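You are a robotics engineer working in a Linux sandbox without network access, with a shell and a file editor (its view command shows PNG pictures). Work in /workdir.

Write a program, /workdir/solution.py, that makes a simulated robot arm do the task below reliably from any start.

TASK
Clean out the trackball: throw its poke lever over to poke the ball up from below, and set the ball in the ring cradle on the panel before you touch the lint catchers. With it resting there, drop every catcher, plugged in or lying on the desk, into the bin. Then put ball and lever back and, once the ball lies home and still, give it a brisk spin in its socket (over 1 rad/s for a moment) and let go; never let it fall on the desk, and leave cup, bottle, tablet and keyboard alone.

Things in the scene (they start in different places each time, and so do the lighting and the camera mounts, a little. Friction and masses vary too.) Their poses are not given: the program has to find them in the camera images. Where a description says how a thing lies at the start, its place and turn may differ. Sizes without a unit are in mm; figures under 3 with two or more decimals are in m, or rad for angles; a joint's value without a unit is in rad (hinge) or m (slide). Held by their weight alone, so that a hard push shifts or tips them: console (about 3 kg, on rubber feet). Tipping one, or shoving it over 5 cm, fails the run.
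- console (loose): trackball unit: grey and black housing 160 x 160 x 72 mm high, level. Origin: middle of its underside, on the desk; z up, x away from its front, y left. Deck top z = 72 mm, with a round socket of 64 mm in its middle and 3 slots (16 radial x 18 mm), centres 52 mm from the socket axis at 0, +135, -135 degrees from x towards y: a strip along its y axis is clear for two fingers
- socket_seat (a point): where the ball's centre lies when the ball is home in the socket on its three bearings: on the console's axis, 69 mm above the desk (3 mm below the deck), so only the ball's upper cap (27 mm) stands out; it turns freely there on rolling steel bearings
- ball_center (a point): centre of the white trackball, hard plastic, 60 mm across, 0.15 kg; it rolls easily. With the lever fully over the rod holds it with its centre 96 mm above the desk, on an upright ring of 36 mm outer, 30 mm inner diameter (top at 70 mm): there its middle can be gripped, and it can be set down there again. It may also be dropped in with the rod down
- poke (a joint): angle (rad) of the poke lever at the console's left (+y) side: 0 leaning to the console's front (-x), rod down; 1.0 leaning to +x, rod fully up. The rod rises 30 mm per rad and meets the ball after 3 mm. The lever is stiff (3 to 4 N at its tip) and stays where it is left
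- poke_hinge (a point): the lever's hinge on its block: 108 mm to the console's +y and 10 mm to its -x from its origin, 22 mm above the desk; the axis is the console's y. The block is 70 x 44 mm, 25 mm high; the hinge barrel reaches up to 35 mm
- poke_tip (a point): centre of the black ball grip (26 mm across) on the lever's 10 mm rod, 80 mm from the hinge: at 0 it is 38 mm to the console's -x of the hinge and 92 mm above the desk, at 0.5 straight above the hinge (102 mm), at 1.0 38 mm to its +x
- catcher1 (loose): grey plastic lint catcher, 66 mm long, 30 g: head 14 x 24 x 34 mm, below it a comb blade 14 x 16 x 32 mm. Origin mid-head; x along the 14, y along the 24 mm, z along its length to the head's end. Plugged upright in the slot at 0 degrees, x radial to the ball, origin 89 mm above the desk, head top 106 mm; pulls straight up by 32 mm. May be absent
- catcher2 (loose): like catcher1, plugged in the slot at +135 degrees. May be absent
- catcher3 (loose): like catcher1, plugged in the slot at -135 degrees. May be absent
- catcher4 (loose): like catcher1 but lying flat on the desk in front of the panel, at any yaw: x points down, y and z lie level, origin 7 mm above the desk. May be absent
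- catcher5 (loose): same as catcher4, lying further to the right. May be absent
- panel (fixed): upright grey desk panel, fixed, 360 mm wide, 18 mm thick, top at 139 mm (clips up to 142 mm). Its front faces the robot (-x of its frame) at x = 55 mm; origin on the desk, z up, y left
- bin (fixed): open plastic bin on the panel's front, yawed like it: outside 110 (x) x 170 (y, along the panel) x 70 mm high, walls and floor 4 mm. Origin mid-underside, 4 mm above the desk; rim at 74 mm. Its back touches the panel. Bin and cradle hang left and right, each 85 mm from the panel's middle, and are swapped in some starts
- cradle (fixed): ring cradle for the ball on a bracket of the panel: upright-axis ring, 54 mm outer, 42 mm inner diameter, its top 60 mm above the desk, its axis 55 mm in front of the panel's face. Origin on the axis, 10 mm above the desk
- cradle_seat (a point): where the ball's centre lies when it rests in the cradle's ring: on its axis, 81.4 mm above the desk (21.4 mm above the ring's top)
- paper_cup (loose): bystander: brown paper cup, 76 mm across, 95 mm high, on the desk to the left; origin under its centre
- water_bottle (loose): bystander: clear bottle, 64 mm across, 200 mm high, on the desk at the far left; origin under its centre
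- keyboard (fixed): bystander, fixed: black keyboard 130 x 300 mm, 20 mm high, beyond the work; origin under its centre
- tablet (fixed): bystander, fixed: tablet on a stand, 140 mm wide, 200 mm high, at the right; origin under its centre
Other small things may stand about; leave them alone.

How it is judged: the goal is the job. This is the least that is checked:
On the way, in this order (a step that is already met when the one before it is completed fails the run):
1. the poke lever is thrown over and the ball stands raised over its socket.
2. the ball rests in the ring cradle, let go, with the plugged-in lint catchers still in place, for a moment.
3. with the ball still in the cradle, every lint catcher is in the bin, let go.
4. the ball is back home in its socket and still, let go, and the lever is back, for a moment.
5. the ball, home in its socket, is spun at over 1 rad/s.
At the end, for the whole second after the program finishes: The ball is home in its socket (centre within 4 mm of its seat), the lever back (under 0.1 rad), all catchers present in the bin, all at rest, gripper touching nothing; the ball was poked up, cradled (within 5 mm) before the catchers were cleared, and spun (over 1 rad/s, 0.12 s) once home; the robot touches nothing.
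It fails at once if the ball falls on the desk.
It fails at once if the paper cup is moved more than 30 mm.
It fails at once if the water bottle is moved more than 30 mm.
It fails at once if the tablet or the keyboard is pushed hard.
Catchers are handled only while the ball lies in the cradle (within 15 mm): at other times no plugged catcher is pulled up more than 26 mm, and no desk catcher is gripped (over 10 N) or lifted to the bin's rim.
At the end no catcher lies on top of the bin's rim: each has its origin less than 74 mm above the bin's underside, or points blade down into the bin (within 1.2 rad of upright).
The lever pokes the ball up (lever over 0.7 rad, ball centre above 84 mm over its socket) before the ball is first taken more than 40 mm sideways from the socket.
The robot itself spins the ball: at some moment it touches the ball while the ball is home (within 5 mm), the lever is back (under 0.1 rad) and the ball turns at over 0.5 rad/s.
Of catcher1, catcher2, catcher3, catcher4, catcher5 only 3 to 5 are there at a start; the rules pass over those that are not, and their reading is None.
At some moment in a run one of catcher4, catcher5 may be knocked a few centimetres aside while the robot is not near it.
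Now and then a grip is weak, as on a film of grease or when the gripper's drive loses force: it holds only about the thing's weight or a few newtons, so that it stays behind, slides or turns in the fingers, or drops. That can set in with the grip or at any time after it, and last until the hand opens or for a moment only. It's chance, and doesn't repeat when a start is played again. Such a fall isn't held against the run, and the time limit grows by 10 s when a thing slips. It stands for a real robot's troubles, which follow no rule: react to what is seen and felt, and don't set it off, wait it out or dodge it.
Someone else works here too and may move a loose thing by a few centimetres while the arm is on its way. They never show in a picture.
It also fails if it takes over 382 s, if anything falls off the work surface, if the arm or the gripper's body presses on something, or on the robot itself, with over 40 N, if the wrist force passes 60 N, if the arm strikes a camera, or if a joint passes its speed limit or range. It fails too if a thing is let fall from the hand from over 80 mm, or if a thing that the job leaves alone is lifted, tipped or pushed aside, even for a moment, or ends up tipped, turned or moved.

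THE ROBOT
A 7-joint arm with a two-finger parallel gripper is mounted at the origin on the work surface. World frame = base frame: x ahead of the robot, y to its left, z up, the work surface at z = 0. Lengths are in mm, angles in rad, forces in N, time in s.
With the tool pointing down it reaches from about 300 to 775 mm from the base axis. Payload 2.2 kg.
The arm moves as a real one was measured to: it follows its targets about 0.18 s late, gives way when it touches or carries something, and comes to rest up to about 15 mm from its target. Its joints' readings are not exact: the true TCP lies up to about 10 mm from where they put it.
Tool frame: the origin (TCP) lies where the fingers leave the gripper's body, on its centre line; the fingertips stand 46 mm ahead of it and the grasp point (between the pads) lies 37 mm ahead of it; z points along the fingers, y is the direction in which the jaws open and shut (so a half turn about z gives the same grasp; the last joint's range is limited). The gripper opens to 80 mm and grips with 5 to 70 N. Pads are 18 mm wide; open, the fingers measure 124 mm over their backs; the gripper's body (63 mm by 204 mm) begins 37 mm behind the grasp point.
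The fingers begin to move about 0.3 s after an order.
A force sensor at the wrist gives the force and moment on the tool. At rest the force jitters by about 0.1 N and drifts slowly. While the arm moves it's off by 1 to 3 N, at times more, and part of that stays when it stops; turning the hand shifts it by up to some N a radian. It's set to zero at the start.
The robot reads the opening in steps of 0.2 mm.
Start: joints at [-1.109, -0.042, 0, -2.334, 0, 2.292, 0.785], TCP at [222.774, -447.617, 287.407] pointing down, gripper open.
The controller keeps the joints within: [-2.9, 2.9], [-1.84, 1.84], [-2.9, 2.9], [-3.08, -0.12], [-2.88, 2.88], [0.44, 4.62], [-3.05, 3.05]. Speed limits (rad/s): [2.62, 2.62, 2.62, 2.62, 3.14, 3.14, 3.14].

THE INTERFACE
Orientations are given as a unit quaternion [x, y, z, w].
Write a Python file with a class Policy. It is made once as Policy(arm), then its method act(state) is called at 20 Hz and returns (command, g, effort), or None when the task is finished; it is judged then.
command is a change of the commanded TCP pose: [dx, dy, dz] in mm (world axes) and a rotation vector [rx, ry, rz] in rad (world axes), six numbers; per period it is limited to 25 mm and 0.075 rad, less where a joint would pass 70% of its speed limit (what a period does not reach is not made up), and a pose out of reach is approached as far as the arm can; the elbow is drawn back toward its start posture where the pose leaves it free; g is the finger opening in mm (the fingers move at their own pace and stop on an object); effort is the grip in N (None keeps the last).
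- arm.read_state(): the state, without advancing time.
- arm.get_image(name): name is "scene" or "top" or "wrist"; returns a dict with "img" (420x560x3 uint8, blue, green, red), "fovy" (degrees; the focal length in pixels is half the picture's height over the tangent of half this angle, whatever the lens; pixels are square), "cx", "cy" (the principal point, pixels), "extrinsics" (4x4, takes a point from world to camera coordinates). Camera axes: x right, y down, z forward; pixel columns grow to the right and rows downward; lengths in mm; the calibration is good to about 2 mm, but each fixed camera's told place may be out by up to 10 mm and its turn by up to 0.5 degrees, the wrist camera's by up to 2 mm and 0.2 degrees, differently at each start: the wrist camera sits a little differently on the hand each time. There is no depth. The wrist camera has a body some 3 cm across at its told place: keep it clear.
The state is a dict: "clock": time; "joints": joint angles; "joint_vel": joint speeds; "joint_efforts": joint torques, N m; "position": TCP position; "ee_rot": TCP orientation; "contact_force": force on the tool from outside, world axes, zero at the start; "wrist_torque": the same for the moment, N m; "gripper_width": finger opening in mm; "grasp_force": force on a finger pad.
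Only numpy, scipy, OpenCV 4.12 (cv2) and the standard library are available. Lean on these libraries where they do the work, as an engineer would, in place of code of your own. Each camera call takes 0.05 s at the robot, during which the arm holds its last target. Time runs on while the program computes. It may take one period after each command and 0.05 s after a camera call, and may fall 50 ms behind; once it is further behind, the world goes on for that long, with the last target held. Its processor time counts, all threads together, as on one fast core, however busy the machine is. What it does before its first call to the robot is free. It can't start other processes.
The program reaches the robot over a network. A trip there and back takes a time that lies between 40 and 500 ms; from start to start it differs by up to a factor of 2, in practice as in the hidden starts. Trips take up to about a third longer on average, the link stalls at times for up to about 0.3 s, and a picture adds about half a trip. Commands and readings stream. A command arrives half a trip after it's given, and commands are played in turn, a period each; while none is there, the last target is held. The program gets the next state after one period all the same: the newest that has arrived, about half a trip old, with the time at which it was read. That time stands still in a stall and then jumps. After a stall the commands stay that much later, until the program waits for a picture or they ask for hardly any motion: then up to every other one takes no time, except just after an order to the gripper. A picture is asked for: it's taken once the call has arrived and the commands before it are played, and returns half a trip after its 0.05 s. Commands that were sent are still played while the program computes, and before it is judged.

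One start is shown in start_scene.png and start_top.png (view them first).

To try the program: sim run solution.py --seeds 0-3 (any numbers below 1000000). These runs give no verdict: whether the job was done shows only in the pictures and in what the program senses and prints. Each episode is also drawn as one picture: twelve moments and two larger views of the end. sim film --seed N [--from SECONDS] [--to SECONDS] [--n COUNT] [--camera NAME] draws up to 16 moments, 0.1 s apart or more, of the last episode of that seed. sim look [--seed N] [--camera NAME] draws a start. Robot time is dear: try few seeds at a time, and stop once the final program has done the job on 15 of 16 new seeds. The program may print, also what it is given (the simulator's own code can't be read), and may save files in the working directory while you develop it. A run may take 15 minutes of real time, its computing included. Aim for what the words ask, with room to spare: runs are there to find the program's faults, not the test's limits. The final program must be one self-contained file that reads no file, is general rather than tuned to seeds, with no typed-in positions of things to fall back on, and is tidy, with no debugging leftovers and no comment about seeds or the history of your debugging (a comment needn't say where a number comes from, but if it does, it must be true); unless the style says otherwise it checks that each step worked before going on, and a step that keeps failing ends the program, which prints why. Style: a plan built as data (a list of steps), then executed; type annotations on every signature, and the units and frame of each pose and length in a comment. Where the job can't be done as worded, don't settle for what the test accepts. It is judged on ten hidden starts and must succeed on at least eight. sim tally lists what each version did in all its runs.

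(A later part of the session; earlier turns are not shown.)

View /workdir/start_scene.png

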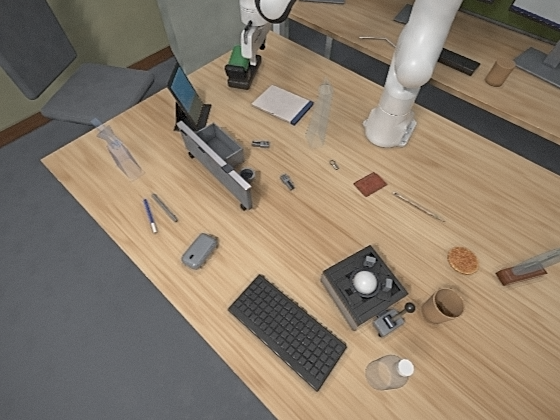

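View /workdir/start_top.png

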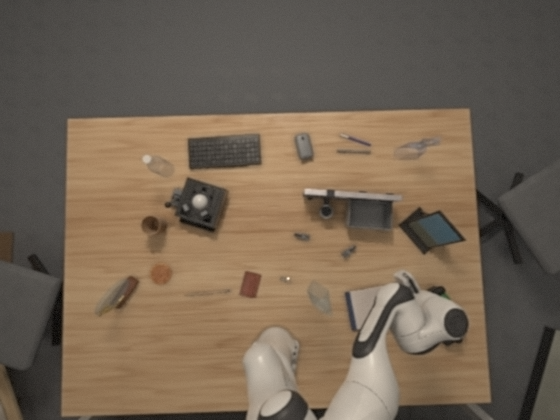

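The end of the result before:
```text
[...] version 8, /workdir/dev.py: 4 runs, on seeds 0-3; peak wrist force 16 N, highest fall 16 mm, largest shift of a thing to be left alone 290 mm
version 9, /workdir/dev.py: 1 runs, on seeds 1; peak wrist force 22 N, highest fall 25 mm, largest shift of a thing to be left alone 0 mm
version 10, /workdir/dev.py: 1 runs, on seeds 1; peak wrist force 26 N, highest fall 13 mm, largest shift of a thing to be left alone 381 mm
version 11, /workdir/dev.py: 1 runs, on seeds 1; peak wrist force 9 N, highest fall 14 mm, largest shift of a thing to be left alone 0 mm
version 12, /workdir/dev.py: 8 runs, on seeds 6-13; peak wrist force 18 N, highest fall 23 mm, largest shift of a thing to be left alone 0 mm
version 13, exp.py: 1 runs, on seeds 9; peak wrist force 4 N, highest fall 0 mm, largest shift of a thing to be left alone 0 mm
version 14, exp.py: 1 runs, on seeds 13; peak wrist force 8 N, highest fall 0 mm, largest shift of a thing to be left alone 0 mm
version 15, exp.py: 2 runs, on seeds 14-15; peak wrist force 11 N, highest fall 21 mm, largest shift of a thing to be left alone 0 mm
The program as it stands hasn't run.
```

```bash
cd /workdir && grep -l "left alone\|peaks" /tmp/bash_jobs.*/*/stdout | xargs ls -tr | while read f; do grep -E "^seed|peaks" $f | cut -c1-330; done | tail -70; ls -t data/*.txt | head -30; ls
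```

```text
    print('\n'.join(l for l in blk.splitlines() if not re.search(r'done: (?!let the ball)|printed|drawn|^\d+ run',l)).replace('peaks (forces smoothed over 0.04 s; joint_speed as a share of its limit)',''))
seed 14: ran (275.8 s, 3.92 s of it while the program computed)
  peaks (forces smoothed over 0.04 s; joint_speed as a share of its limit): {'wrist_N': 9.18, 'joint_speed': 0.51}; upsets: ['catcher4 knocked at 23.0 s']
seed 15: ran (274.68 s, 5.74 s of it while the program computed)
  peaks (forces smoothed over 0.04 s; joint_speed as a share of its limit): {'wrist_N': 10.94, 'joint_speed': 0.52}; upsets: ['catcher5 knocked at 41.9 s']
seed 14 drawn, picture: /workdir/pics/film_52_14.png
seed 15 drawn, picture: /workdir/pics/film_52_15.png
data/rb07637.txt
data/r07f402.txt
data/r5ec28c.txt
data/r3baa9f.txt
data/r7743e8.txt
data/reae233.txt
data/r8bbbf6.txt
data/r2eae55.txt
data/r6f44e3.txt
data/r1dcab1.txt
data/r343b33.txt
data/rfaab38.txt
data/rc9309b.txt
data/rdaa03d.txt
data/r5ad006.txt
data/r225144714.txt
data/r225144709.txt
data/r225144880.txt
data/r224778278.txt
data/r224639337.txt
data/r224610757.txt
build.py
data
dev.py
ed.py
exp.py
go.sh
ident.py
kin.py
last.out
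ld.py
m.png
m0.png
m1.png
m2.png
part1.py
part2.py
part3.py
pics
plot.py
probe0.py
probe1.py
probe2.py
probe3.py
solution.py
src.py
start_scene.png
start_top.png
summ.py
t1.py
t10.py
t11.py
t2.py
t3.py
t4.py
t5.py
t6.py
t7.py
t8.py
t9.py
grep: data: Is a directory
grep: pics: Is a directory
```

```bash
cd /workdir && ls -ltr pics | tail -40; for f in $(ls -tr data/*.txt); do echo "== $f $(stat -c %y $f | cut -c12-19) $(grep -c . $f)"; grep -E "try [0-9]|Giving" $f | cut -c1-140 | head -8; done
```

```text
-rw-r--r-- 1 agent agent  364823 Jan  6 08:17 look_4.png
-rw-r--r-- 1 agent agent  286326 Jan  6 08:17 look_5.png
-rw-r--r-- 1 agent agent  284786 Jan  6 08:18 look_6.png
-rw-r--r-- 1 agent agent  280740 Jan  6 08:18 look_7.png
-rw-r--r-- 1 agent agent  277898 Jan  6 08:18 look_8.png
-rw-r--r-- 1 agent agent  281301 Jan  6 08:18 look_9.png
-rw-r--r-- 1 agent agent  286530 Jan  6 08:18 look_10.png
-rw-r--r-- 1 agent agent  284224 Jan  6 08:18 look_11.png
-rw-r--r-- 1 agent agent  282376 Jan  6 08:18 look_12.png
-rw-r--r-- 1 agent agent  285337 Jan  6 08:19 look_13.png
-rw-r--r-- 1 agent agent  280741 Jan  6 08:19 look_14.png
-rw-r--r-- 1 agent agent 1768590 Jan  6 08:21 film_3_1.png
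-rw-r--r-- 1 agent agent 1712566 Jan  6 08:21 film_4_7.png
-rw-r--r-- 1 agent agent 1928246 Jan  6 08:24 film_29_4.png
-rw-r--r-- 1 agent agent 1830349 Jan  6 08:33 film_30_1.png
-rw-r--r-- 1 agent agent 1782417 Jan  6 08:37 film_31_5.png
-rw-r--r-- 1 agent agent 2067363 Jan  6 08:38 film_32_5.png
-rw-r--r-- 1 agent agent 2030880 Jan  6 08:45 film_33_5.png
-rw-r--r-- 1 agent agent 1988620 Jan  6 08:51 film_37_0.png
-rw-r--r-- 1 agent agent 1971900 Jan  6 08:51 film_37_1.png
-rw-r--r-- 1 agent agent 1952270 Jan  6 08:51 film_37_2.png
-rw-r--r-- 1 agent agent 1984965 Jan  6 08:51 film_37_3.png
-rw-r--r-- 1 agent agent 2033863 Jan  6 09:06 film_38_1.png
-rw-r--r-- 1 agent agent 1340281 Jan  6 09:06 part_0_1.png
-rw-r--r-- 1 agent agent 2053333 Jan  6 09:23 film_39_1.png
-rw-r--r-- 1 agent agent  759153 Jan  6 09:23 part_1_1.png
-rw-r--r-- 1 agent agent  658355 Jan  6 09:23 part_2_1.png
-rw-r--r-- 1 agent agent 1999698 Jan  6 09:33 film_40_1.png
-rw-r--r-- 1 agent agent 2049602 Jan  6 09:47 film_48_6.png
-rw-r--r-- 1 agent agent 1943424 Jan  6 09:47 film_48_7.png
-rw-r--r-- 1 agent agent 2044964 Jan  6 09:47 film_48_8.png
-rw-r--r-- 1 agent agent 2066283 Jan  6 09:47 film_48_9.png
-rw-r--r-- 1 agent agent 2023568 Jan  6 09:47 film_48_10.png
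-rw-r--r-- 1 agent agent 2056624 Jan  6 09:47 film_48_11.png
-rw-r--r-- 1 agent agent 1944645 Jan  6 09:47 film_48_12.png
-rw-r--r-- 1 agent agent 1991106 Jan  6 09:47 film_48_13.png
-rw-r--r-- 1 agent agent 1768835 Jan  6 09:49 film_49_9.png
-rw-r--r-- 1 agent agent 1887058 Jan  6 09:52 film_50_13.png
-rw-r--r-- 1 agent agent 1979457 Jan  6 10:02 film_52_14.png
-rw-r--r-- 1 agent agent 1969048 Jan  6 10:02 film_52_15.png
== data/r224610757.txt 08:37:04 32
  11.5 s  poke the ball up, try 1: the lever's grip is not to be seen
  12.9 s  poke the ball up, try 2: the lever's grip is not to be seen
  14.3 s  poke the ball up, try 3: the lever's grip is not to be seen
  15.7 s  poke the ball up, try 4: the lever's grip is not to be seen
Giving up: could not poke the ball up in 4 tries.
== data/r224639337.txt 08:38:47 72
  33.0 s  set the ball in the cradle, try 1: the ball slid in the fingers
  48.2 s  set the ball in the cradle, try 2: there is no room for the hand to set the ball down
  57.9 s  set the ball in the cradle, try 3: the ball is not to be seen
  69.6 s  set the ball in the cradle, try 4: the ball is not to be seen
  81.2 s  set the ball in the cradle, try 5: the ball is not to be seen
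Giving up: could not set the ball in the cradle in 5 tries.
== data/r224778278.txt 08:44:58 200
== data/r225144880.txt 08:49:29 170
== data/r225144709.txt 08:50:32 216
== data/r225144714.txt 08:51:53 266
 158.9 s  bin the catchers on the desk, try 1: the fingers closed to 0 mm with 7 N
 177.6 s  bin the catchers on the desk, try 2: a catcher lies where the fingers cannot get at it
== data/r5ad006.txt 09:05:56 139
  82.0 s  bin the catchers on the desk, try 1: a catcher lies where the fingers cannot get at it
  92.5 s  bin the catchers on the desk, try 2: a catcher lies where the fingers cannot get at it
 103.4 s  bin the catchers on the desk, try 3: a catcher lies where the fingers cannot get at it
 131.6 s  bin the catchers on the desk, try 4: the hand ran into something
 166.6 s  bin the catchers on the desk, try 5: a catcher lies where the fingers cannot get at it
 181.9 s  bin the catchers on the desk, try 6: a catcher lies where the fingers cannot get at it
Giving up: could not bin the catchers on the desk in 6 tries.
== data/rdaa03d.txt 09:23:13 183
  71.7 s  bin the plugged catchers, try 1: the fingers closed to 14 mm with 2 N
 138.1 s  bin the catchers on the desk, try 1: the hand ran into something
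 265.7 s  bin the catchers on the desk, try 2: the hand ran into something
 289.1 s  bin the catchers on the desk, try 3: the hand ran into something
 354.5 s  bin the catchers on the desk, try 4: the hand ran into something
== data/rc9309b.txt 09:33:16 232
 156.1 s  bin the catchers on the desk, try 1: the fingers closed to 8 mm with 19 N
== data/rfaab38.txt 09:40:00 222
 111.3 s  bin the catchers on the desk, try 1: the fingers closed to 66 mm with 5 N
== data/r343b33.txt 09:40:16 219
== data/r1dcab1.txt 09:40:23 223
== data/r6f44e3.txt 09:40:35 223
== data/r2eae55.txt 09:45:40 210
  31.0 s  set the ball in the cradle, try 1: the fingers closed to 60 mm with 11 N
 116.4 s  bin the catchers on the desk, try 1: the fingers closed to 24 mm with 4 N
== data/r8bbbf6.txt 09:46:29 221
== data/reae233.txt 09:46:51 237
  64.5 s  bin the plugged catchers, try 1: the fingers closed to 24 mm with 1 N
== data/r7743e8.txt 09:47:40 241
 122.0 s  bin the catchers on the desk, try 1: the fingers closed to 24 mm with 6 N
 165.9 s  bin the catchers on the desk, try 2: the fingers closed to 16 mm with 4 N
== data/r3baa9f.txt 09:49:50 94
== data/r5ec28c.txt 09:52:16 38
== data/r07f402.txt 10:01:05 234
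  65.6 s  bin the plugged catchers, try 1: the thing slipped out of the fingers
 106.3 s  bin the plugged catchers, try 2: the thing slipped out of the fingers
 158.2 s  bin the catchers on the desk, try 1: the fingers closed to 24 mm with 1 N
 212.0 s  put the ball back, try 1: the thing slipped out of the fingers
== data/rb07637.txt 10:02:10 241
  65.3 s  bin the plugged catchers, try 1: the thing slipped out of the fingers
 103.0 s  bin the plugged catchers, try 2: the thing slipped out of the fingers
 212.0 s  put the ball back, try 1: the thing slipped out of the fingers
```

View /workdir/pics/film_39_1.png

```bash
cd /workdir && cat data/rdaa03d.txt | cut -c1-170 | sed -n 60,183p
```

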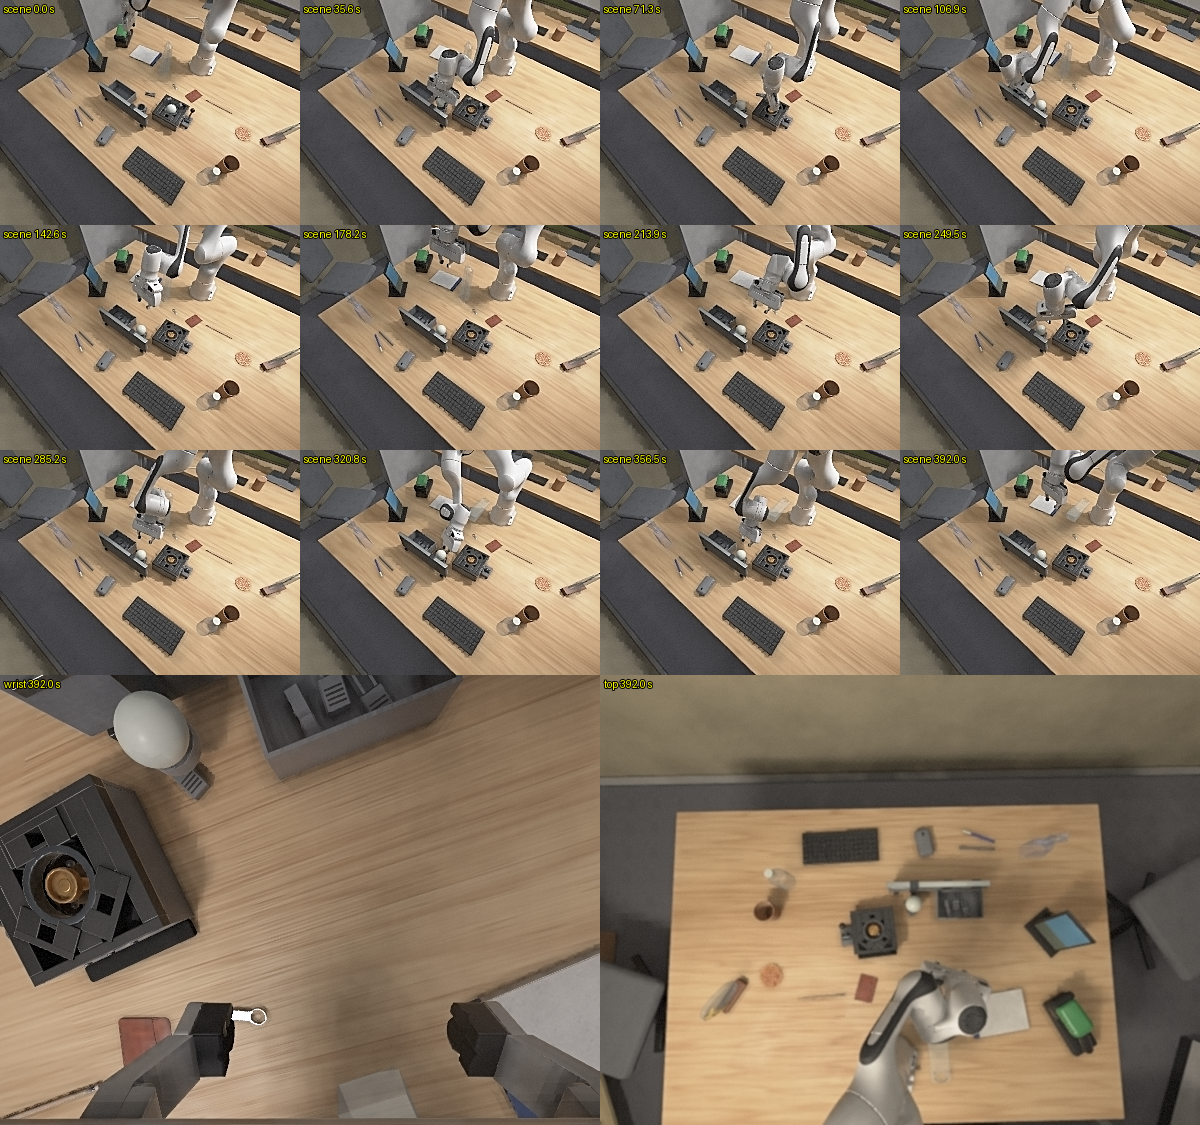

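```text
slot 1.83
choose [433.27  19.24  94.84  -0.67   0.     0.  ] 40.0 0.1 room 8.0
settle 77.0 11 [-1.6  0.6  1. ] [ 0.003 -0.     0.002] [1.4 1.  3.9] [ 0.4  0.2 -0.1]
settle 78.9 3 [ 0.7  0.5 -0.8] [0.001 0.    0.001] [1.5 1.1 3.7] [0.4 0.5 0.2]
grip 79.9 13.969000000000001 24.398517608642578 [ 1.43  1.83 -1.16  0.   -0.    0.  ] [-5.1 -1.3  6.6]
choose [ 549.67 -236.11   86.79    0.01    0.3     0.  ] 31.969 0.68 room 12.0
settle 84.0 4 [-0.9 -2.5  1.8] [-0.005  0.    -0.002] [1.5 0.8 4. ] [-0.   1.   0.4]
  87.5 s  done: bin the plugged catchers
pic 12 wrist 89.4
reg 0.5 [-8.1 -5.1  0. ] 0.39 [-3.5 -1.   0. ]

patch [372. -80.   6.] 1292.0 0.74 1.0 False [366. -68.   6.] 5.2
patch [519. -94.   6.] 332.0 0.2 0.25 False [528. -91.   6.] 0.42
pic 13 wrist 92.0
reg 0.0 [0. 0. 0.] 0.0 [0. 0. 0.]

patch [249.  48.   6.] 312.0 0.0 0.0 True [217.  74.   6.] 3.83
patch [264. -49.   6.] 296.0 -0.86 1.0 True [273. -35.   6.] 4.42
patch [373. -75.   6.] 1236.0 0.85 1.0 False [367. -64.   6.] 5.2
choose [371.09 -71.42  19.18   2.06   0.75   0.  ] 46.0 0.75 room 12.0
settle 95.5 5 [1.  0.2 0.4] [-0.01  -0.    -0.003] [1.6 0.8 4. ] [-1.2  0.8  0.6]
settle 99.4 37 [ 0.6  0.5 -0.1] [ 0.002 -0.002 -0.003] [1.1 0.5 1.8] [-1.4  0.9  0.9]
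grip 100.9 23.587 24.943814277648926 [ 0.89 -0.56 -0.1  -0.    0.   -0.  ] [-0.9  1.1  0.4]
choose [ 547.61 -266.14   64.54    3.15    0.15    0.  ] 41.587 1.28 room 12.0
settle 105.6 4 [ 2.4 -0.3  3.1] [ 0.003 -0.009  0.001] [1.5 0.3 2.4] [-1.6  0.8 -0.1]
pic 14 wrist 110.5
reg 0.7 [-4.9 -8.2  0. ] 0.53 [ 0. -6.  0.]

patch [522. -99.   6.] 252.0 0.16 0.23 False [532. -95.   6.] 0.45
pic 15 wrist 113.0
reg 0.29 [-2.2  0.6  0. ] 0.67 [ 5.  -1.5  0. ]

patch [542. -82.   6.] 904.0 0.58 0.61 False [536. -89.   6.] 0.52
choose [ 519.09 -130.87   28.09    2.8    -0.63   -0.18] 67.29723649129845 1.8 room 1.3
settle 129.8 99 [ 0.1 -2.   0.9] [-0.    -0.01  -0.002] [ -2.  -11.    6.2] [-2.3  1.4 -0.5]
settle 135.4 49 [17.7  3.2 -7.5] [ 0.012 -0.016  0.016] [ -2.  -11.    6.2] [-19.9   2.9  12.2]
 138.1 s  bin the catchers on the desk, try 1: the hand ran into something
pic 16 wrist 143.8
reg 0.68 [ -3.8 -11.4   0. ] 0.55 [ 0. -5.  0.]

patch [522. -97.   6.] 268.0 0.16 0.22 False [532. -94.   6.] 0.42
pic 17 wrist 146.6
reg 0.53 [ 1.2 -6.8  0. ] 0.39 [7.8 2.2 0. ]

patch [552. -74.   6.] 1064.0 0.63 0.74 False [538. -83.   6.] 0.49
choose [ 523.97 -110.64   26.54   -0.43    0.54    0.38] 36.08425885530528 1.79 room 1.1
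settle 163.1 57 [-0.2 -0.2  1.4] [0.    0.001 0.002] [  3.7 -16.8  31.7] [-0.3  0.7  0.8]
settle 168.7 49 [ 7.3 -3.4  2.5] [ 0.005 -0.012 -0.005] [  6.2 -18.   32.5] [-10.    4.1   4.1]
pic 18 wrist 175.7
reg 0.32 [-3.6 -7.3  0. ] 0.34 [1.5 5.2 0. ]

patch [524. -86.   6.] 308.0 0.21 0.25 False [533. -84.   6.] 0.46
pic 19 wrist 178.1
reg 0.48 [-7.6 -6.5  0. ] 0.58 [-3.4 -1.2  0. ]

patch [519. -94.   6.] 312.0 0.19 0.25 False [528. -91.   6.] 0.42
pic 20 wrist 180.7
reg 0.67 [-3.4 -6.2  0. ] 0.5 [2.8 1.6 0. ]

patch [548. -74.   6.] 732.0 0.42 0.52 False [533. -86.   6.] 0.49
choose [ 516.98 -124.76   23.63   -0.43    0.57    0.34] 62.22236626228383 1.8 room 1.1
settle 194.6 43 [-0.9  0.2  0.4] [-0.003  0.005 -0.001] [ -0.5 -13.6  37.8] [-0.3  1.   0.7]
settle 200.2 49 [10.1  1.  -3. ] [ 0.006 -0.007 -0.001] [ -0.5 -13.6  37.8] [-11.    2.7   7.1]
pic 21 wrist 207.2
reg 0.16 [-1.6 -0.2  0. ] 0.42 [1.2 5.  0. ]

patch [524. -87.   6.] 328.0 0.23 0.25 False [533. -84.   6.] 0.49
pic 22 wrist 209.8
reg 0.58 [ -7.  -10.1   0. ] 0.57 [-3.8 -1.9  0. ]

patch [518. -95.   6.] 272.0 0.18 0.24 False [528. -91.   6.] 0.46
pic 23 wrist 212.4
reg 0.53 [-2.2 -1.5  0. ] 0.62 [0.9 3.8 0. ]

patch [524. -87.   6.] 360.0 0.26 0.33 False [532. -86.   6.] 0.49
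choose [ 514.74 -126.23   26.19   -0.4     0.61    0.25] 65.35933046259319 1.83 room 0.7
settle 226.9 80 [ 0.4  1.8 -1.6] [-0.002  0.001 -0.003] [ 3.9 36.3 -1.8] [-0.2  1.   0.4]
settle 232.5 49 [6.1 1.7 2.3] [ 0.002 -0.009  0.002] [10.9 38.2  1. ] [-7.8 -0.4  1.3]
pic 24 wrist 239.4
reg 0.22 [-4.2 -6.8  0. ] 0.36 [2.1 4.6 0. ]

patch [525. -88.   6.] 304.0 0.23 0.25 False [534. -85.   6.] 0.48
pic 25 wrist 241.7
reg 0.58 [-9.7 -6.4  0. ] 0.58 [-5.  -1.2  0. ]

patch [517. -95.   6.] 284.0 0.18 0.23 False [527. -92.   6.] 0.4
pic 26 wrist 244.3
reg 0.72 [-3.5 -6.8  0. ] 0.57 [2.5 0.8 0. ]

patch [528. -82.   6.] 312.0 0.4 0.48 False [533. -87.   6.] 0.49
patch [565. -69.   6.] 388.0 0.0 0.0 False [557. -95.   6.] 5.73
choose [ 517.02 -127.75   23.77   -0.41    0.58    0.33] 65.24029357693539 1.82 room 1.0
settle 257.4 39 [-2.   0.1  0. ] [-0.002  0.004  0.001] [ 4.8 35.2  2.7] [-0.2  1.   0.6]
settle 263.0 49 [16.4  9.5 -3. ] [ 0.017 -0.029  0.029] [ 4.8 35.2  2.7] [-13.9   2.4   8.5]
 265.7 s  bin the catchers on the desk, try 2: the hand ran into something
pic 27 wrist 270.5
reg 0.57 [-7.6 -7.4  0. ] 0.59 [-3.4 -1.2  0. ]

patch [519. -94.   6.] 312.0 0.18 0.24 False [528. -91.   6.] 0.42
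pic 28 wrist 273.1
reg 0.67 [-3.2 -5.8  0. ] 0.38 [3.1 1.4 0. ]

patch [550. -74.   6.] 728.0 0.38 0.59 False [563. -73.   6.] 3.48
choose [ 531.94 -123.6    29.87    0.02    0.64    0.11] 69.51072936687616 1.85 room -1.9
settle 285.7 37 [-1.3  0.6  1.7] [-0.003 -0.006  0.   ] [ 0.  36.8 11.7] [0.  1.4 0.6]
 289.1 s  bin the catchers on the desk, try 3: the hand ran into something
pic 29 wrist 293.3
reg 0.58 [-7.4 -7.7  0. ] 0.57 [-3.8 -1.2  0. ]

patch [519. -94.   6.] 300.0 0.18 0.25 False [528. -91.   6.] 0.46
pic 30 wrist 295.9
reg 0.62 [-3.3 -5.6  0. ] 0.38 [3.1 1.6 0. ]

patch [549. -74.   6.] 792.0 0.41 0.62 False [562. -72.   6.] 3.51
choose [ 510.26 -112.93   23.94    2.43   -0.54   -0.4 ] 49.251500686783494 1.85 room 0.9
settle 312.7 99 [ 2.9 -2.2  2.2] [ 0.004 -0.007  0.004] [-7.1 41.6 27.4] [-2.1  1.8 -0.9]
settle 318.3 49 [ 5.7 -7.1  5.6] [ 0.003 -0.016 -0.009] [-4.5 36.6 31.6] [-2.3  5.5 -5.8]
pic 31 wrist 326.2
reg 0.0 [0. 0. 0.] 0.33 [-1.5 -3.5  0. ]

patch [520. -94.   6.] 252.0 0.2 0.21 False [531. -92.   6.] 0.46
pic 32 wrist 328.6
reg 0.13 [-11.7  -0.2   0. ] 0.54 [-5.6 -7.2  0. ]
```

View /workdir/pics/film_37_1.png

View /workdir/pics/film_37_2.png

```bash
cd /workdir && grep -H clutter data/*.txt | cut -c1-420; sed -n 1,30p ld.py
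```

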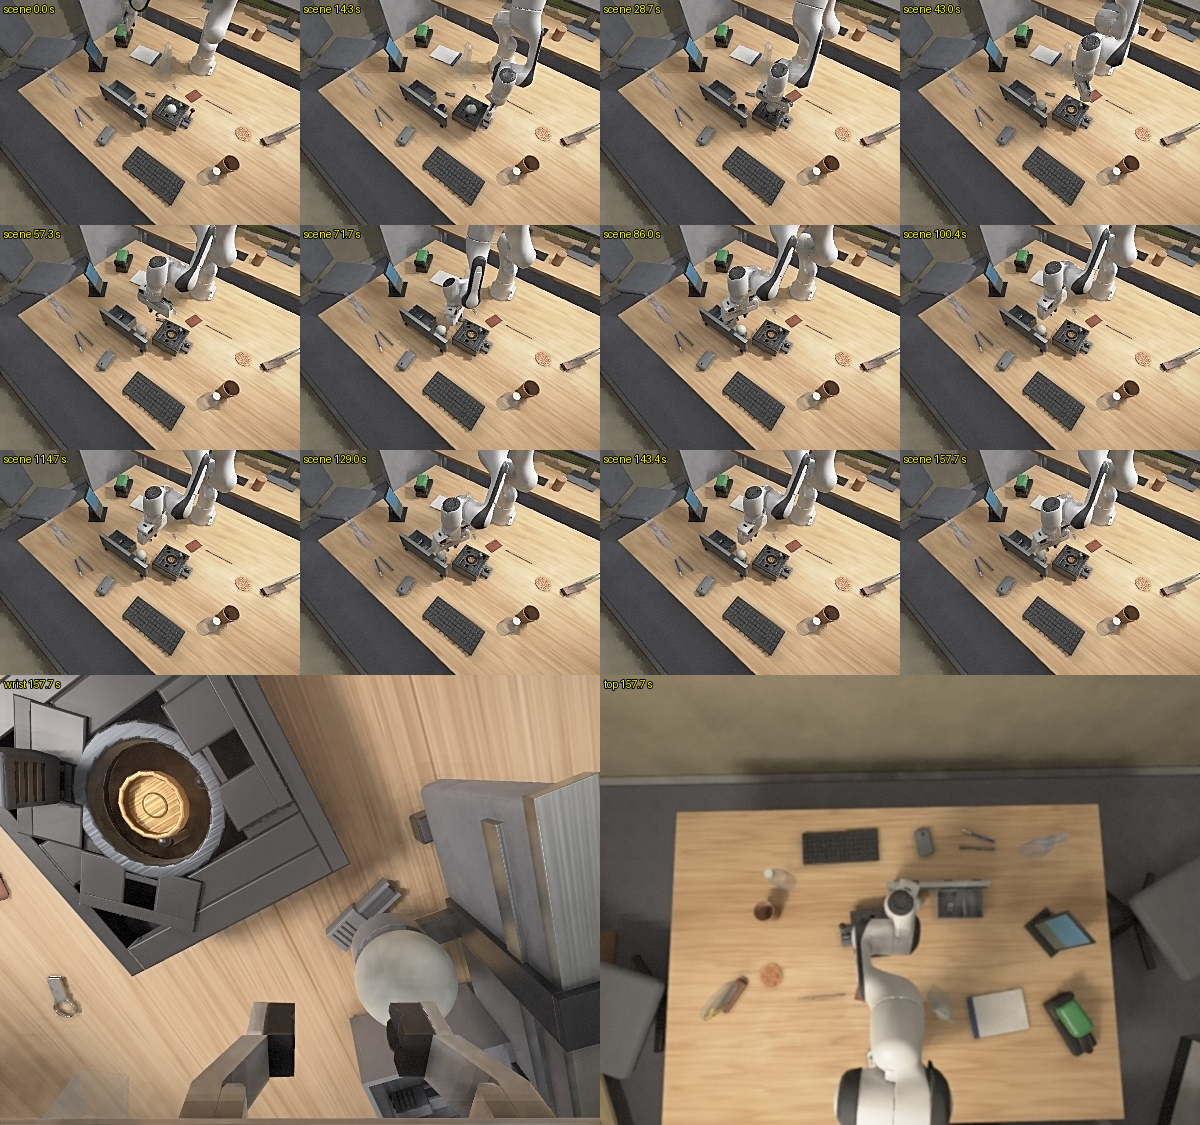

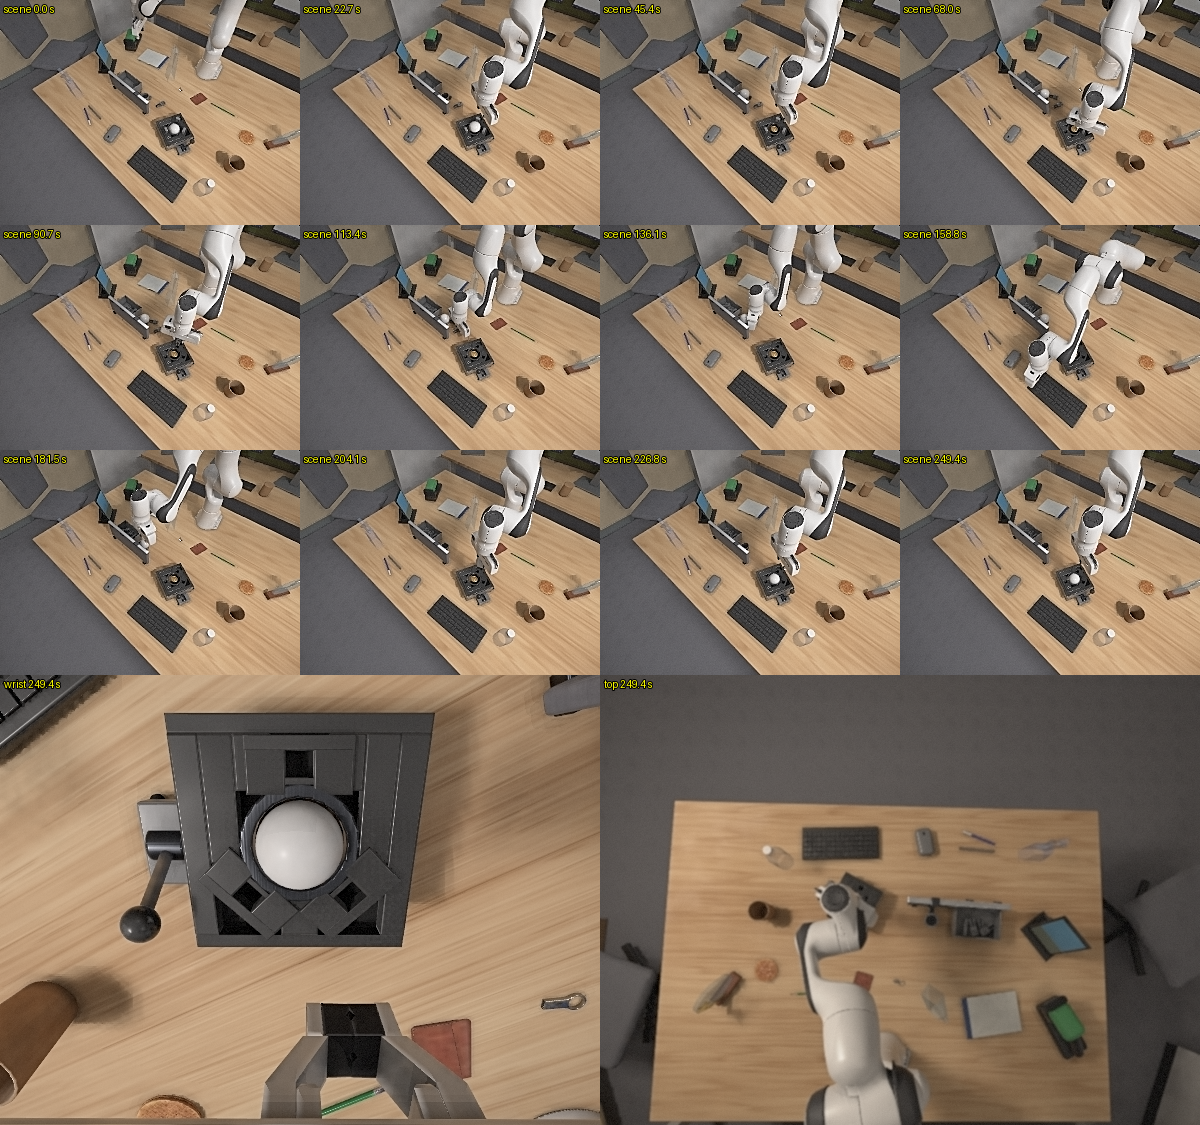

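```text
data/r07f402.txt:clutter [(array([ 204., -450.,   60.]), array([170.,  64.,  60.])), (array([ 174., -182.,   60.]), array([38., 34., 60.])), (array([ 437., -605.,   60.]), array([70., 48., 60.]))]
data/r1dcab1.txt:clutter [(array([ 212., -450.,   60.]), array([ 72., 170.,  60.])), (array([ 444., -576.,   60.]), array([44., 80., 60.]))]
data/r224610757.txt:clutter [(array([ 204., -450.,   60.]), array([ 64., 170.,  60.])), (array([ 434., -578.,   60.]), array([42., 78., 60.]))]
data/r224639337.txt:clutter [(array([ 204., -450.,   60.]), array([ 64., 170.,  60.])), (array([ 434., -578.,   60.]), array([42., 78., 60.]))]
data/r224778278.txt:clutter [(array([ 204., -450.,   60.]), array([ 64., 170.,  60.])), (array([ 434., -578.,   60.]), array([42., 78., 60.]))]
data/r225144709.txt:clutter [(array([ 208., -452.,   60.]), array([ 68., 168.,  60.])), (array([ 440., -578.,   60.]), array([42., 80., 60.]))]
data/r225144714.txt:clutter [(array([ 214., -452.,   60.]), array([ 74., 168.,  60.])), (array([ 448., -580.,   60.]), array([40., 76., 60.]))]
data/r225144880.txt:clutter [(array([ 208., -458.,   60.]), array([162.,  68.,  60.])), (array([ 444., -584.,   60.]), array([36., 72., 60.]))]
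data/r2eae55.txt:clutter [(array([ 208., -450.,   60.]), array([170.,  68.,  60.])), (array([ 444., -608.,   60.]), array([67., 47., 60.]))]
data/r343b33.txt:clutter [(array([ 200., -454.,   60.]), array([ 60., 166.,  60.])), (array([ 436., -582.,   60.]), array([38., 76., 60.]))]
data/r3baa9f.txt:clutter [(array([ 212., -450.,   60.]), array([ 72., 170.,  60.])), (array([ 444., -576.,   60.]), array([44., 80., 60.]))]
data/r5ad006.txt:clutter [(array([ 202., -444.,   60.]), array([176.,  62.,  60.])), (array([ 174., -172.,   60.]), array([40., 34., 60.])), (array([ 434., -598.,   60.]), array([66., 53., 60.]))]
data/r5ec28c.txt:clutter [(array([ 208., -450.,   60.]), array([170.,  68.,  60.])), (array([ 444., -608.,   60.]), array([67., 47., 60.]))]
data/r6f44e3.txt:clutter [(array([ 194., -458.,   60.]), array([162.,  54.,  60.]))]
data/r7743e8.txt:clutter [(array([ 198., -454.,   60.]), array([ 58., 166.,  60.])), (array([ 420., -582.,   60.]), array([38., 68., 60.]))]
data/r8bbbf6.txt:clutter [(array([ 198., -452.,   60.]), array([ 58., 168.,  60.])), (array([ 176., -182.,   60.]), array([42., 36., 60.])), (array([ 434., -607.,   60.]), array([69., 47., 60.]))]
data/rb07637.txt:clutter [(array([ 210., -452.,   60.]), array([ 70., 168.,  60.])), (array([ 176., -186.,   60.]), array([38., 36., 60.]))]
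data/rc9309b.txt:clutter [(array([ 202., -444.,   60.]), array([176.,  62.,  60.])), (array([ 174., -172.,   60.]), array([40., 34., 60.])), (array([ 434., -598.,   60.]), array([66., 53., 60.]))]
data/rdaa03d.txt:clutter [(array([ 202., -444.,   60.]), array([176.,  62.,  60.])), (array([ 174., -172.,   60.]), array([40., 34., 60.])), (array([ 434., -598.,   60.]), array([66., 53., 60.]))]
data/reae233.txt:clutter [(array([ 202., -448.,   60.]), array([172.,  62.,  60.])), (array([ 188., -176.,   60.]), array([44., 48., 60.])), (array([ 442., -572.,   60.]), array([48., 90., 60.]))]
data/rfaab38.txt:clutter [(array([ 212., -454.,   60.]), array([166.,  72.,  60.])), (array([ 182., -188.,   60.]), array([40., 42., 60.])), (array([ 440., -578.,   60.]), array([42., 80., 60.]))]
import pickle,glob,os,sys
DBG=print
exec(open('/workdir/src.py').read())
np.set_printoptions(suppress=True,linewidth=170,precision=2)
def load(n=None):
    f='/workdir/data/%s.pkl'%n if n else max(glob.glob('/workdir/data/r*.pkl'),key=os.path.getmtime)
    return pickle.load(open(f,'rb'))
def sheet(P,ks,fn='m.png',cols=3):
    I=[cv2.putText(P[k]['img'].copy(),str(k),(5,20),0,.7,(0,255,255),2) for k in ks];I+=[I[0]*0]*(-len(I)%cols)
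    cv2.imwrite(fn,np.vstack([np.hstack(I[i:i+cols]) for i in range(0,len(I),cols)]))
```

View /workdir/pics/film_37_0.png

View /workdir/pics/film_37_3.png

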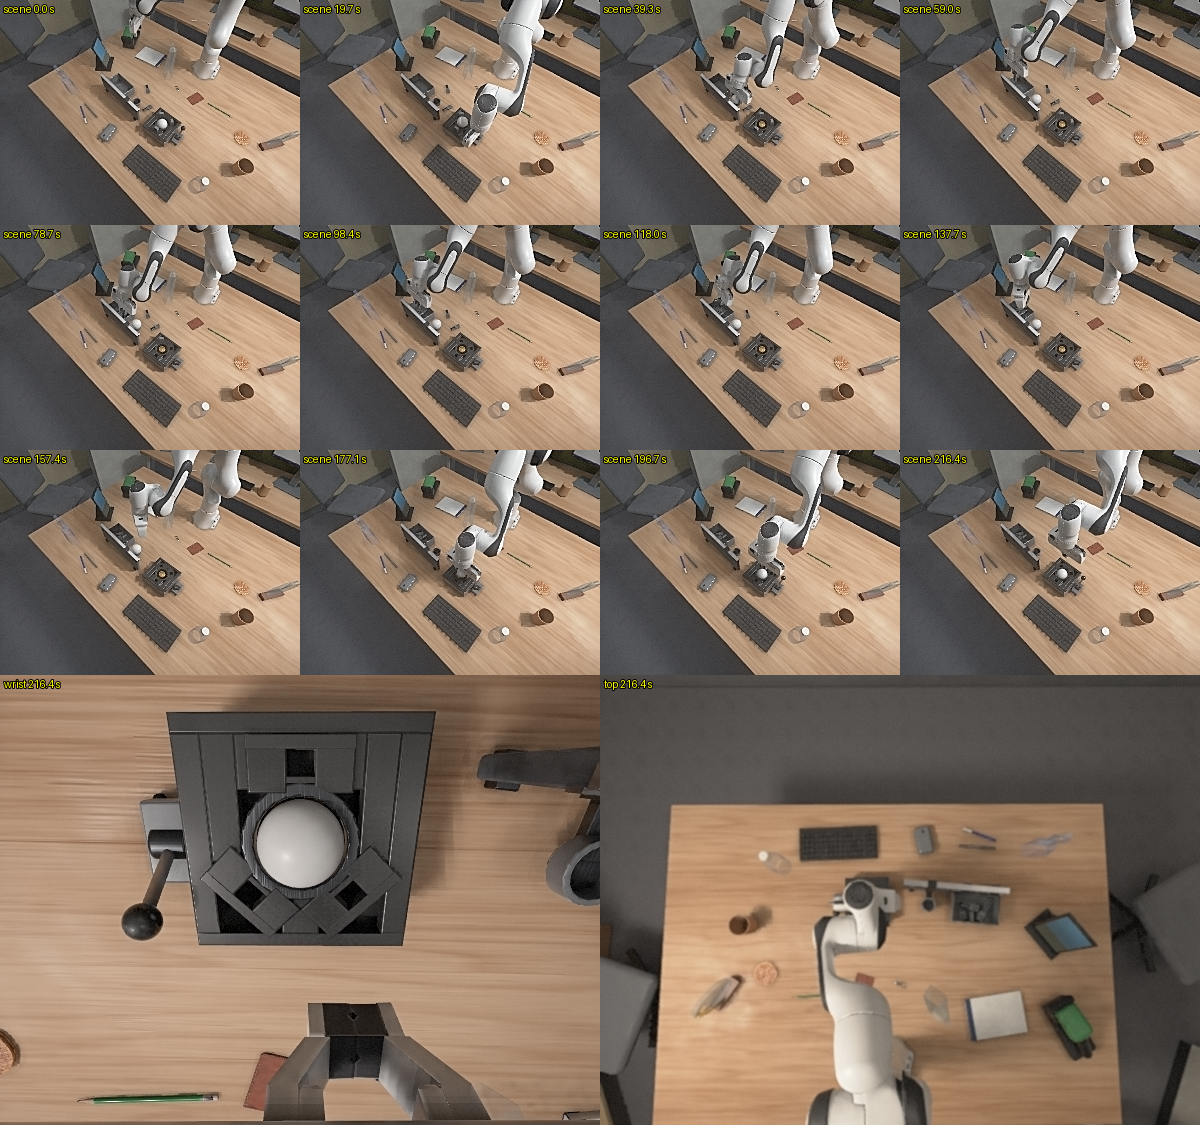

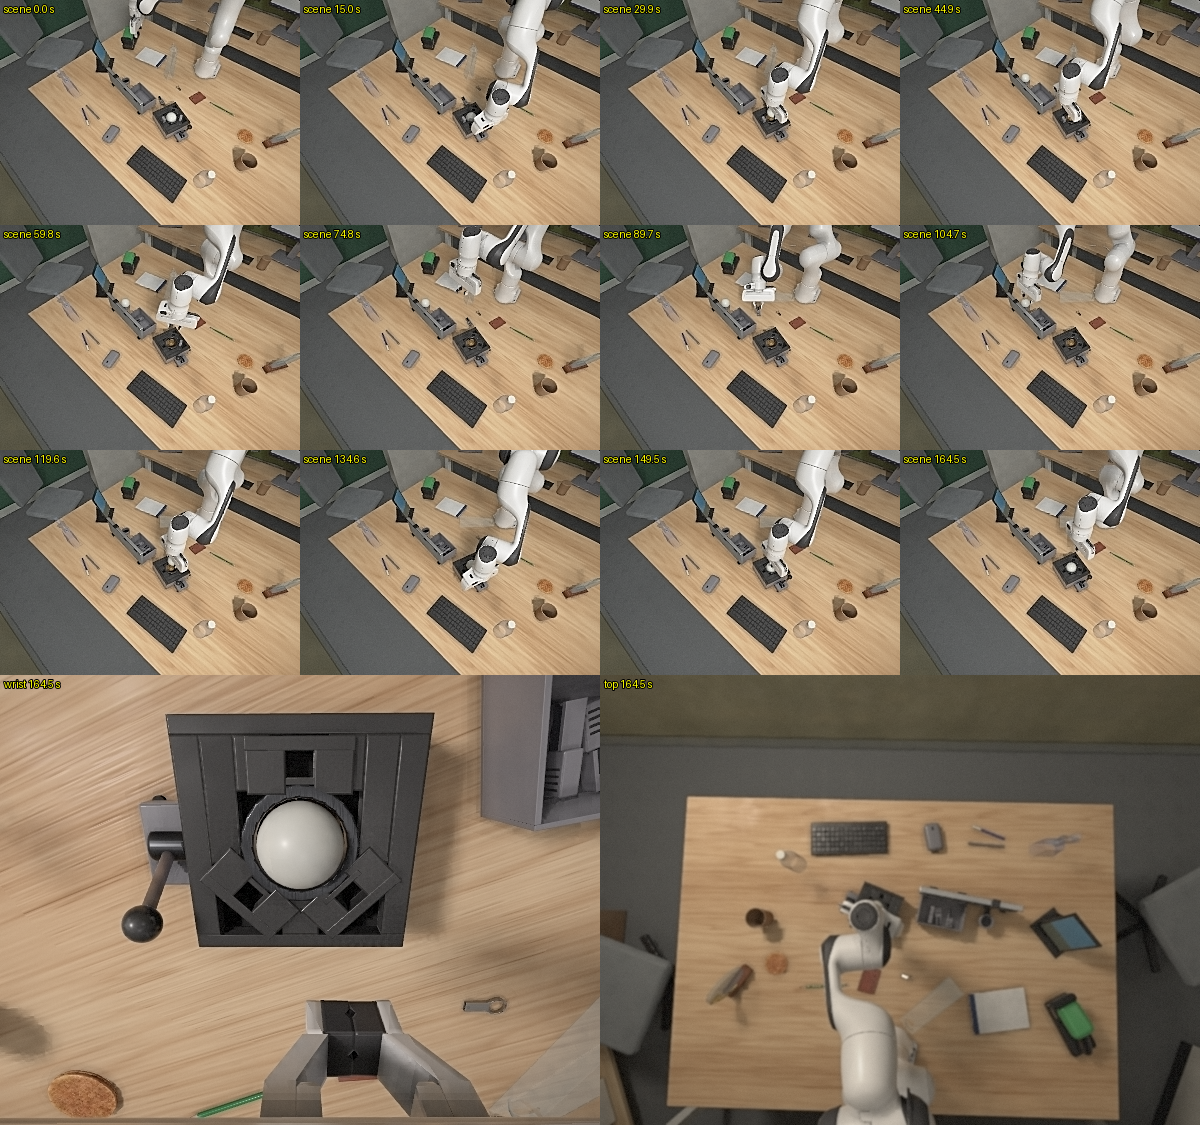

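```bash
cd /workdir && cat > t12.py <<'E'
from ld import *
import re
B=np.vstack([body_points(),finger_points(80,1),finger_points(80,-1)])
def orn(L,c=(178,-180),r=35,h=240):
    S=Solid.box(Frame(np.array([*c,0.]),0),(0,0,0),(0,0,h),r);out=[]
    for st,ref in L[::2]:
        T,_,C=kinematics(np.array(st['joints']),GRASP_DEPTH)
        P=B@T[:3,:3].T+T[:3,3]
        fore=np.vstack([np.linspace(C[3],C[4],8),C[6]])
        low=P[P[:,2]<250]
        out.append((st['clock'],S.distances(P).min(),S.distances(fore).min()-65,low[:,0].min() if len(low) else 999,*ref))
    return np.array(out)
if __name__=='__main__':
  for f in sorted(glob.glob('data/r*.pkl'),key=os.path.getmtime)[int(sys.argv[1]):]:
    L,P=pickle.load(open(f,'rb'));o=orn(L)
    a=o[o[:,1].argmin()];b=o[o[:,2].argmin()];m=o[:,0]>15
    print(f[5:-4],'hand %.0f at %.0f'%(a[1],a[0]),np.round(a[4:],1),'| fore %.0f at %.0f'%(b[2],b[0]),np.round(b[4:],1),'minx %.0f'%o[m,3].min() if m.any() else '')
E
python3 t12.py 0
python3 - <<'E'
import sys;sys.path.insert(0,'/workdir')
from ld import *
I=[]
for n in ['r225144880','r225144709','r1dcab1','r343b33','r6f44e3','r7743e8','r8bbbf6','r2eae55']:
    L,P=load(n);p=[q for q in P[:3]][1];v=View(p)
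    c=v.project(np.array([178.,-180,0])).astype(int)
    a=p['img'][c[1]-50:c[1]+40,c[0]-45:c[0]+45];g=cv2.cvtColor(((v.grey[c[1]-50:c[1]+40,c[0]-45:c[0]+45]+1)*127).astype(np.uint8),cv2.COLOR_GRAY2BGR)
    I.append(cv2.resize(np.vstack([a,g]),None,fx=2,fy=2))
    print(v.eye)
cv2.imwrite('/workdir/m.png',np.hstack(I))
E
```

View /workdir/m.png

```text
r224610757 hand 173 at 3 [ 431.  -252.1  281.    -0.5    0.2    0. ] | fore 141 at 6 [ 522.1 -222.   188.5   -0.2    0.3    0. ] minx 399
r224639337 hand 9 at 72 [ 251.3 -309.2  243.1   -1.1   -0.     0. ] | fore 133 at 66 [305.7 -71.5 223.8  -1.1   0.1   0. ] minx 167
r224778278 hand 112 at 99 [ 394.3 -140.   155.1   -0.2    0.2    0. ] | fore 58 at 108 [ 438.3 -131.1   54.8   -0.4    0.2    0. ] minx 294
r225144880 hand -6 at 89 [ 345.7 -128.2   98.6    1.1    0.7    0. ] | fore -56 at 86 [353.8 -84.4  10.3   1.1   0.8   0. ] minx 144
r225144709 hand 63 at 126 [ 340.5 -226.7  153.7    0.1    0.2    0. ] | fore 13 at 133 [ 399.1 -198.7   36.7   -0.6    0.2    0. ] minx 267
r225144714 hand 77 at 128 [ 367.3 -147.4  154.    -0.3    0.2    0. ] | fore 40 at 122 [ 444.4 -357.3   76.9   -0.3    0.5    0. ] minx 279
r5ad006 hand 49 at 64 [ 368.5 -108.   105.     1.5    0.1    0. ] | fore -4 at 125 [ 459.2 -142.2   33.9    2.7   -0.6   -0.3] minx 231
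rc9309b hand 43 at 94 [ 333.3 -103.8  144.     0.1    0.4    0. ] | fore 8 at 182 [ 398.1 -177.7   40.1   -0.2    0.2   -0. ] minx 242
rfaab38 hand 40 at 102 [ 355.1 -275.1  127.6    1.     0.2    0. ] | fore 49 at 100 [ 333.1 -282.5  148.9    0.1    0.2    0. ] minx 239
r343b33 hand 77 at 120 [ 359.6 -264.1  154.2    0.2    0.2    0. ] | fore 42 at 128 [ 411.2 -227.5   11.9   -0.6    0.     0. ] minx 285
r1dcab1 hand 10 at 120 [ 268.2 -310.2  152.9   -0.1    0.2    0. ] | fore 19 at 128 [ 318.1 -295.6   12.6    0.2   -0.2    0. ] minx 206
r6f44e3 hand 52 at 138 [ 380.6 -127.8  116.1    1.7    0.1    0. ] | fore 25 at 161 [ 384.5 -270.4    8.2    2.9    0.     0. ] minx 252
r2eae55 hand 36 at 146 [ 327.  -347.1  124.6    0.3    0.6    0. ] | fore 31 at 117 [ 356.9 -341.3   27.8    0.2    0.     0. ] minx 184
r8bbbf6 hand 32 at 108 [ 289.  -333.5  147.7    0.1    0.2    0. ] | fore 15 at 117 [ 353.5 -311.9    5.4   -0.4    0.     0. ] minx 215
reae233 hand 35 at 191 [ 381.6 -202.7  124.5    0.8    0.6    0. ] | fore 57 at 191 [ 381.6 -202.7  124.5    0.8    0.6    0. ] minx 247
r7743e8 hand 111 at 131 [ 462.  -198.6   77.9   -0.6    0.5    0. ] | fore 40 at 142 [ 484.7 -200.4  137.5    0.     0.4    0. ] minx 328
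r3baa9f hand 167 at 2 [ 422.9 -243.7  280.8   -0.4    0.2   -0. ] | fore 154 at 6 [ 509.6 -111.5  190.6    0.     0.3    0. ] minx 400
r5ec28c hand 177 at 2 [ 398.  -300.2  281.9   -0.4    0.2    0. ] | fore 121 at 5 [ 461.1 -304.9  188.5   -0.1    0.3    0. ] minx 460
r07f402 hand 22 at 218 [379.8  -7.4 202.2  -1.1   0.2   0. ] | fore 105 at 208 [430. -60.  36.   0.   0.   0.] minx 168
rb07637 hand 21 at 217 [357.4 -73.3 209.   -1.1   0.2  -0. ] | fore 48 at 131 [ 416.3 -182.3   10.5    2.9    0.     0. ] minx 167
[ 472.72  -31.46 1285.54]
[ 467.68  -42.03 1257.81]
[ 460.2   -29.72 1282.35]
[ 479.16  -24.7  1274.92]
[ 482.65  -44.41 1271.45]
[ 452.08  -39.48 1287.88]
[ 484.41  -43.36 1286.79]
[ 481.53  -32.71 1285.62]
```

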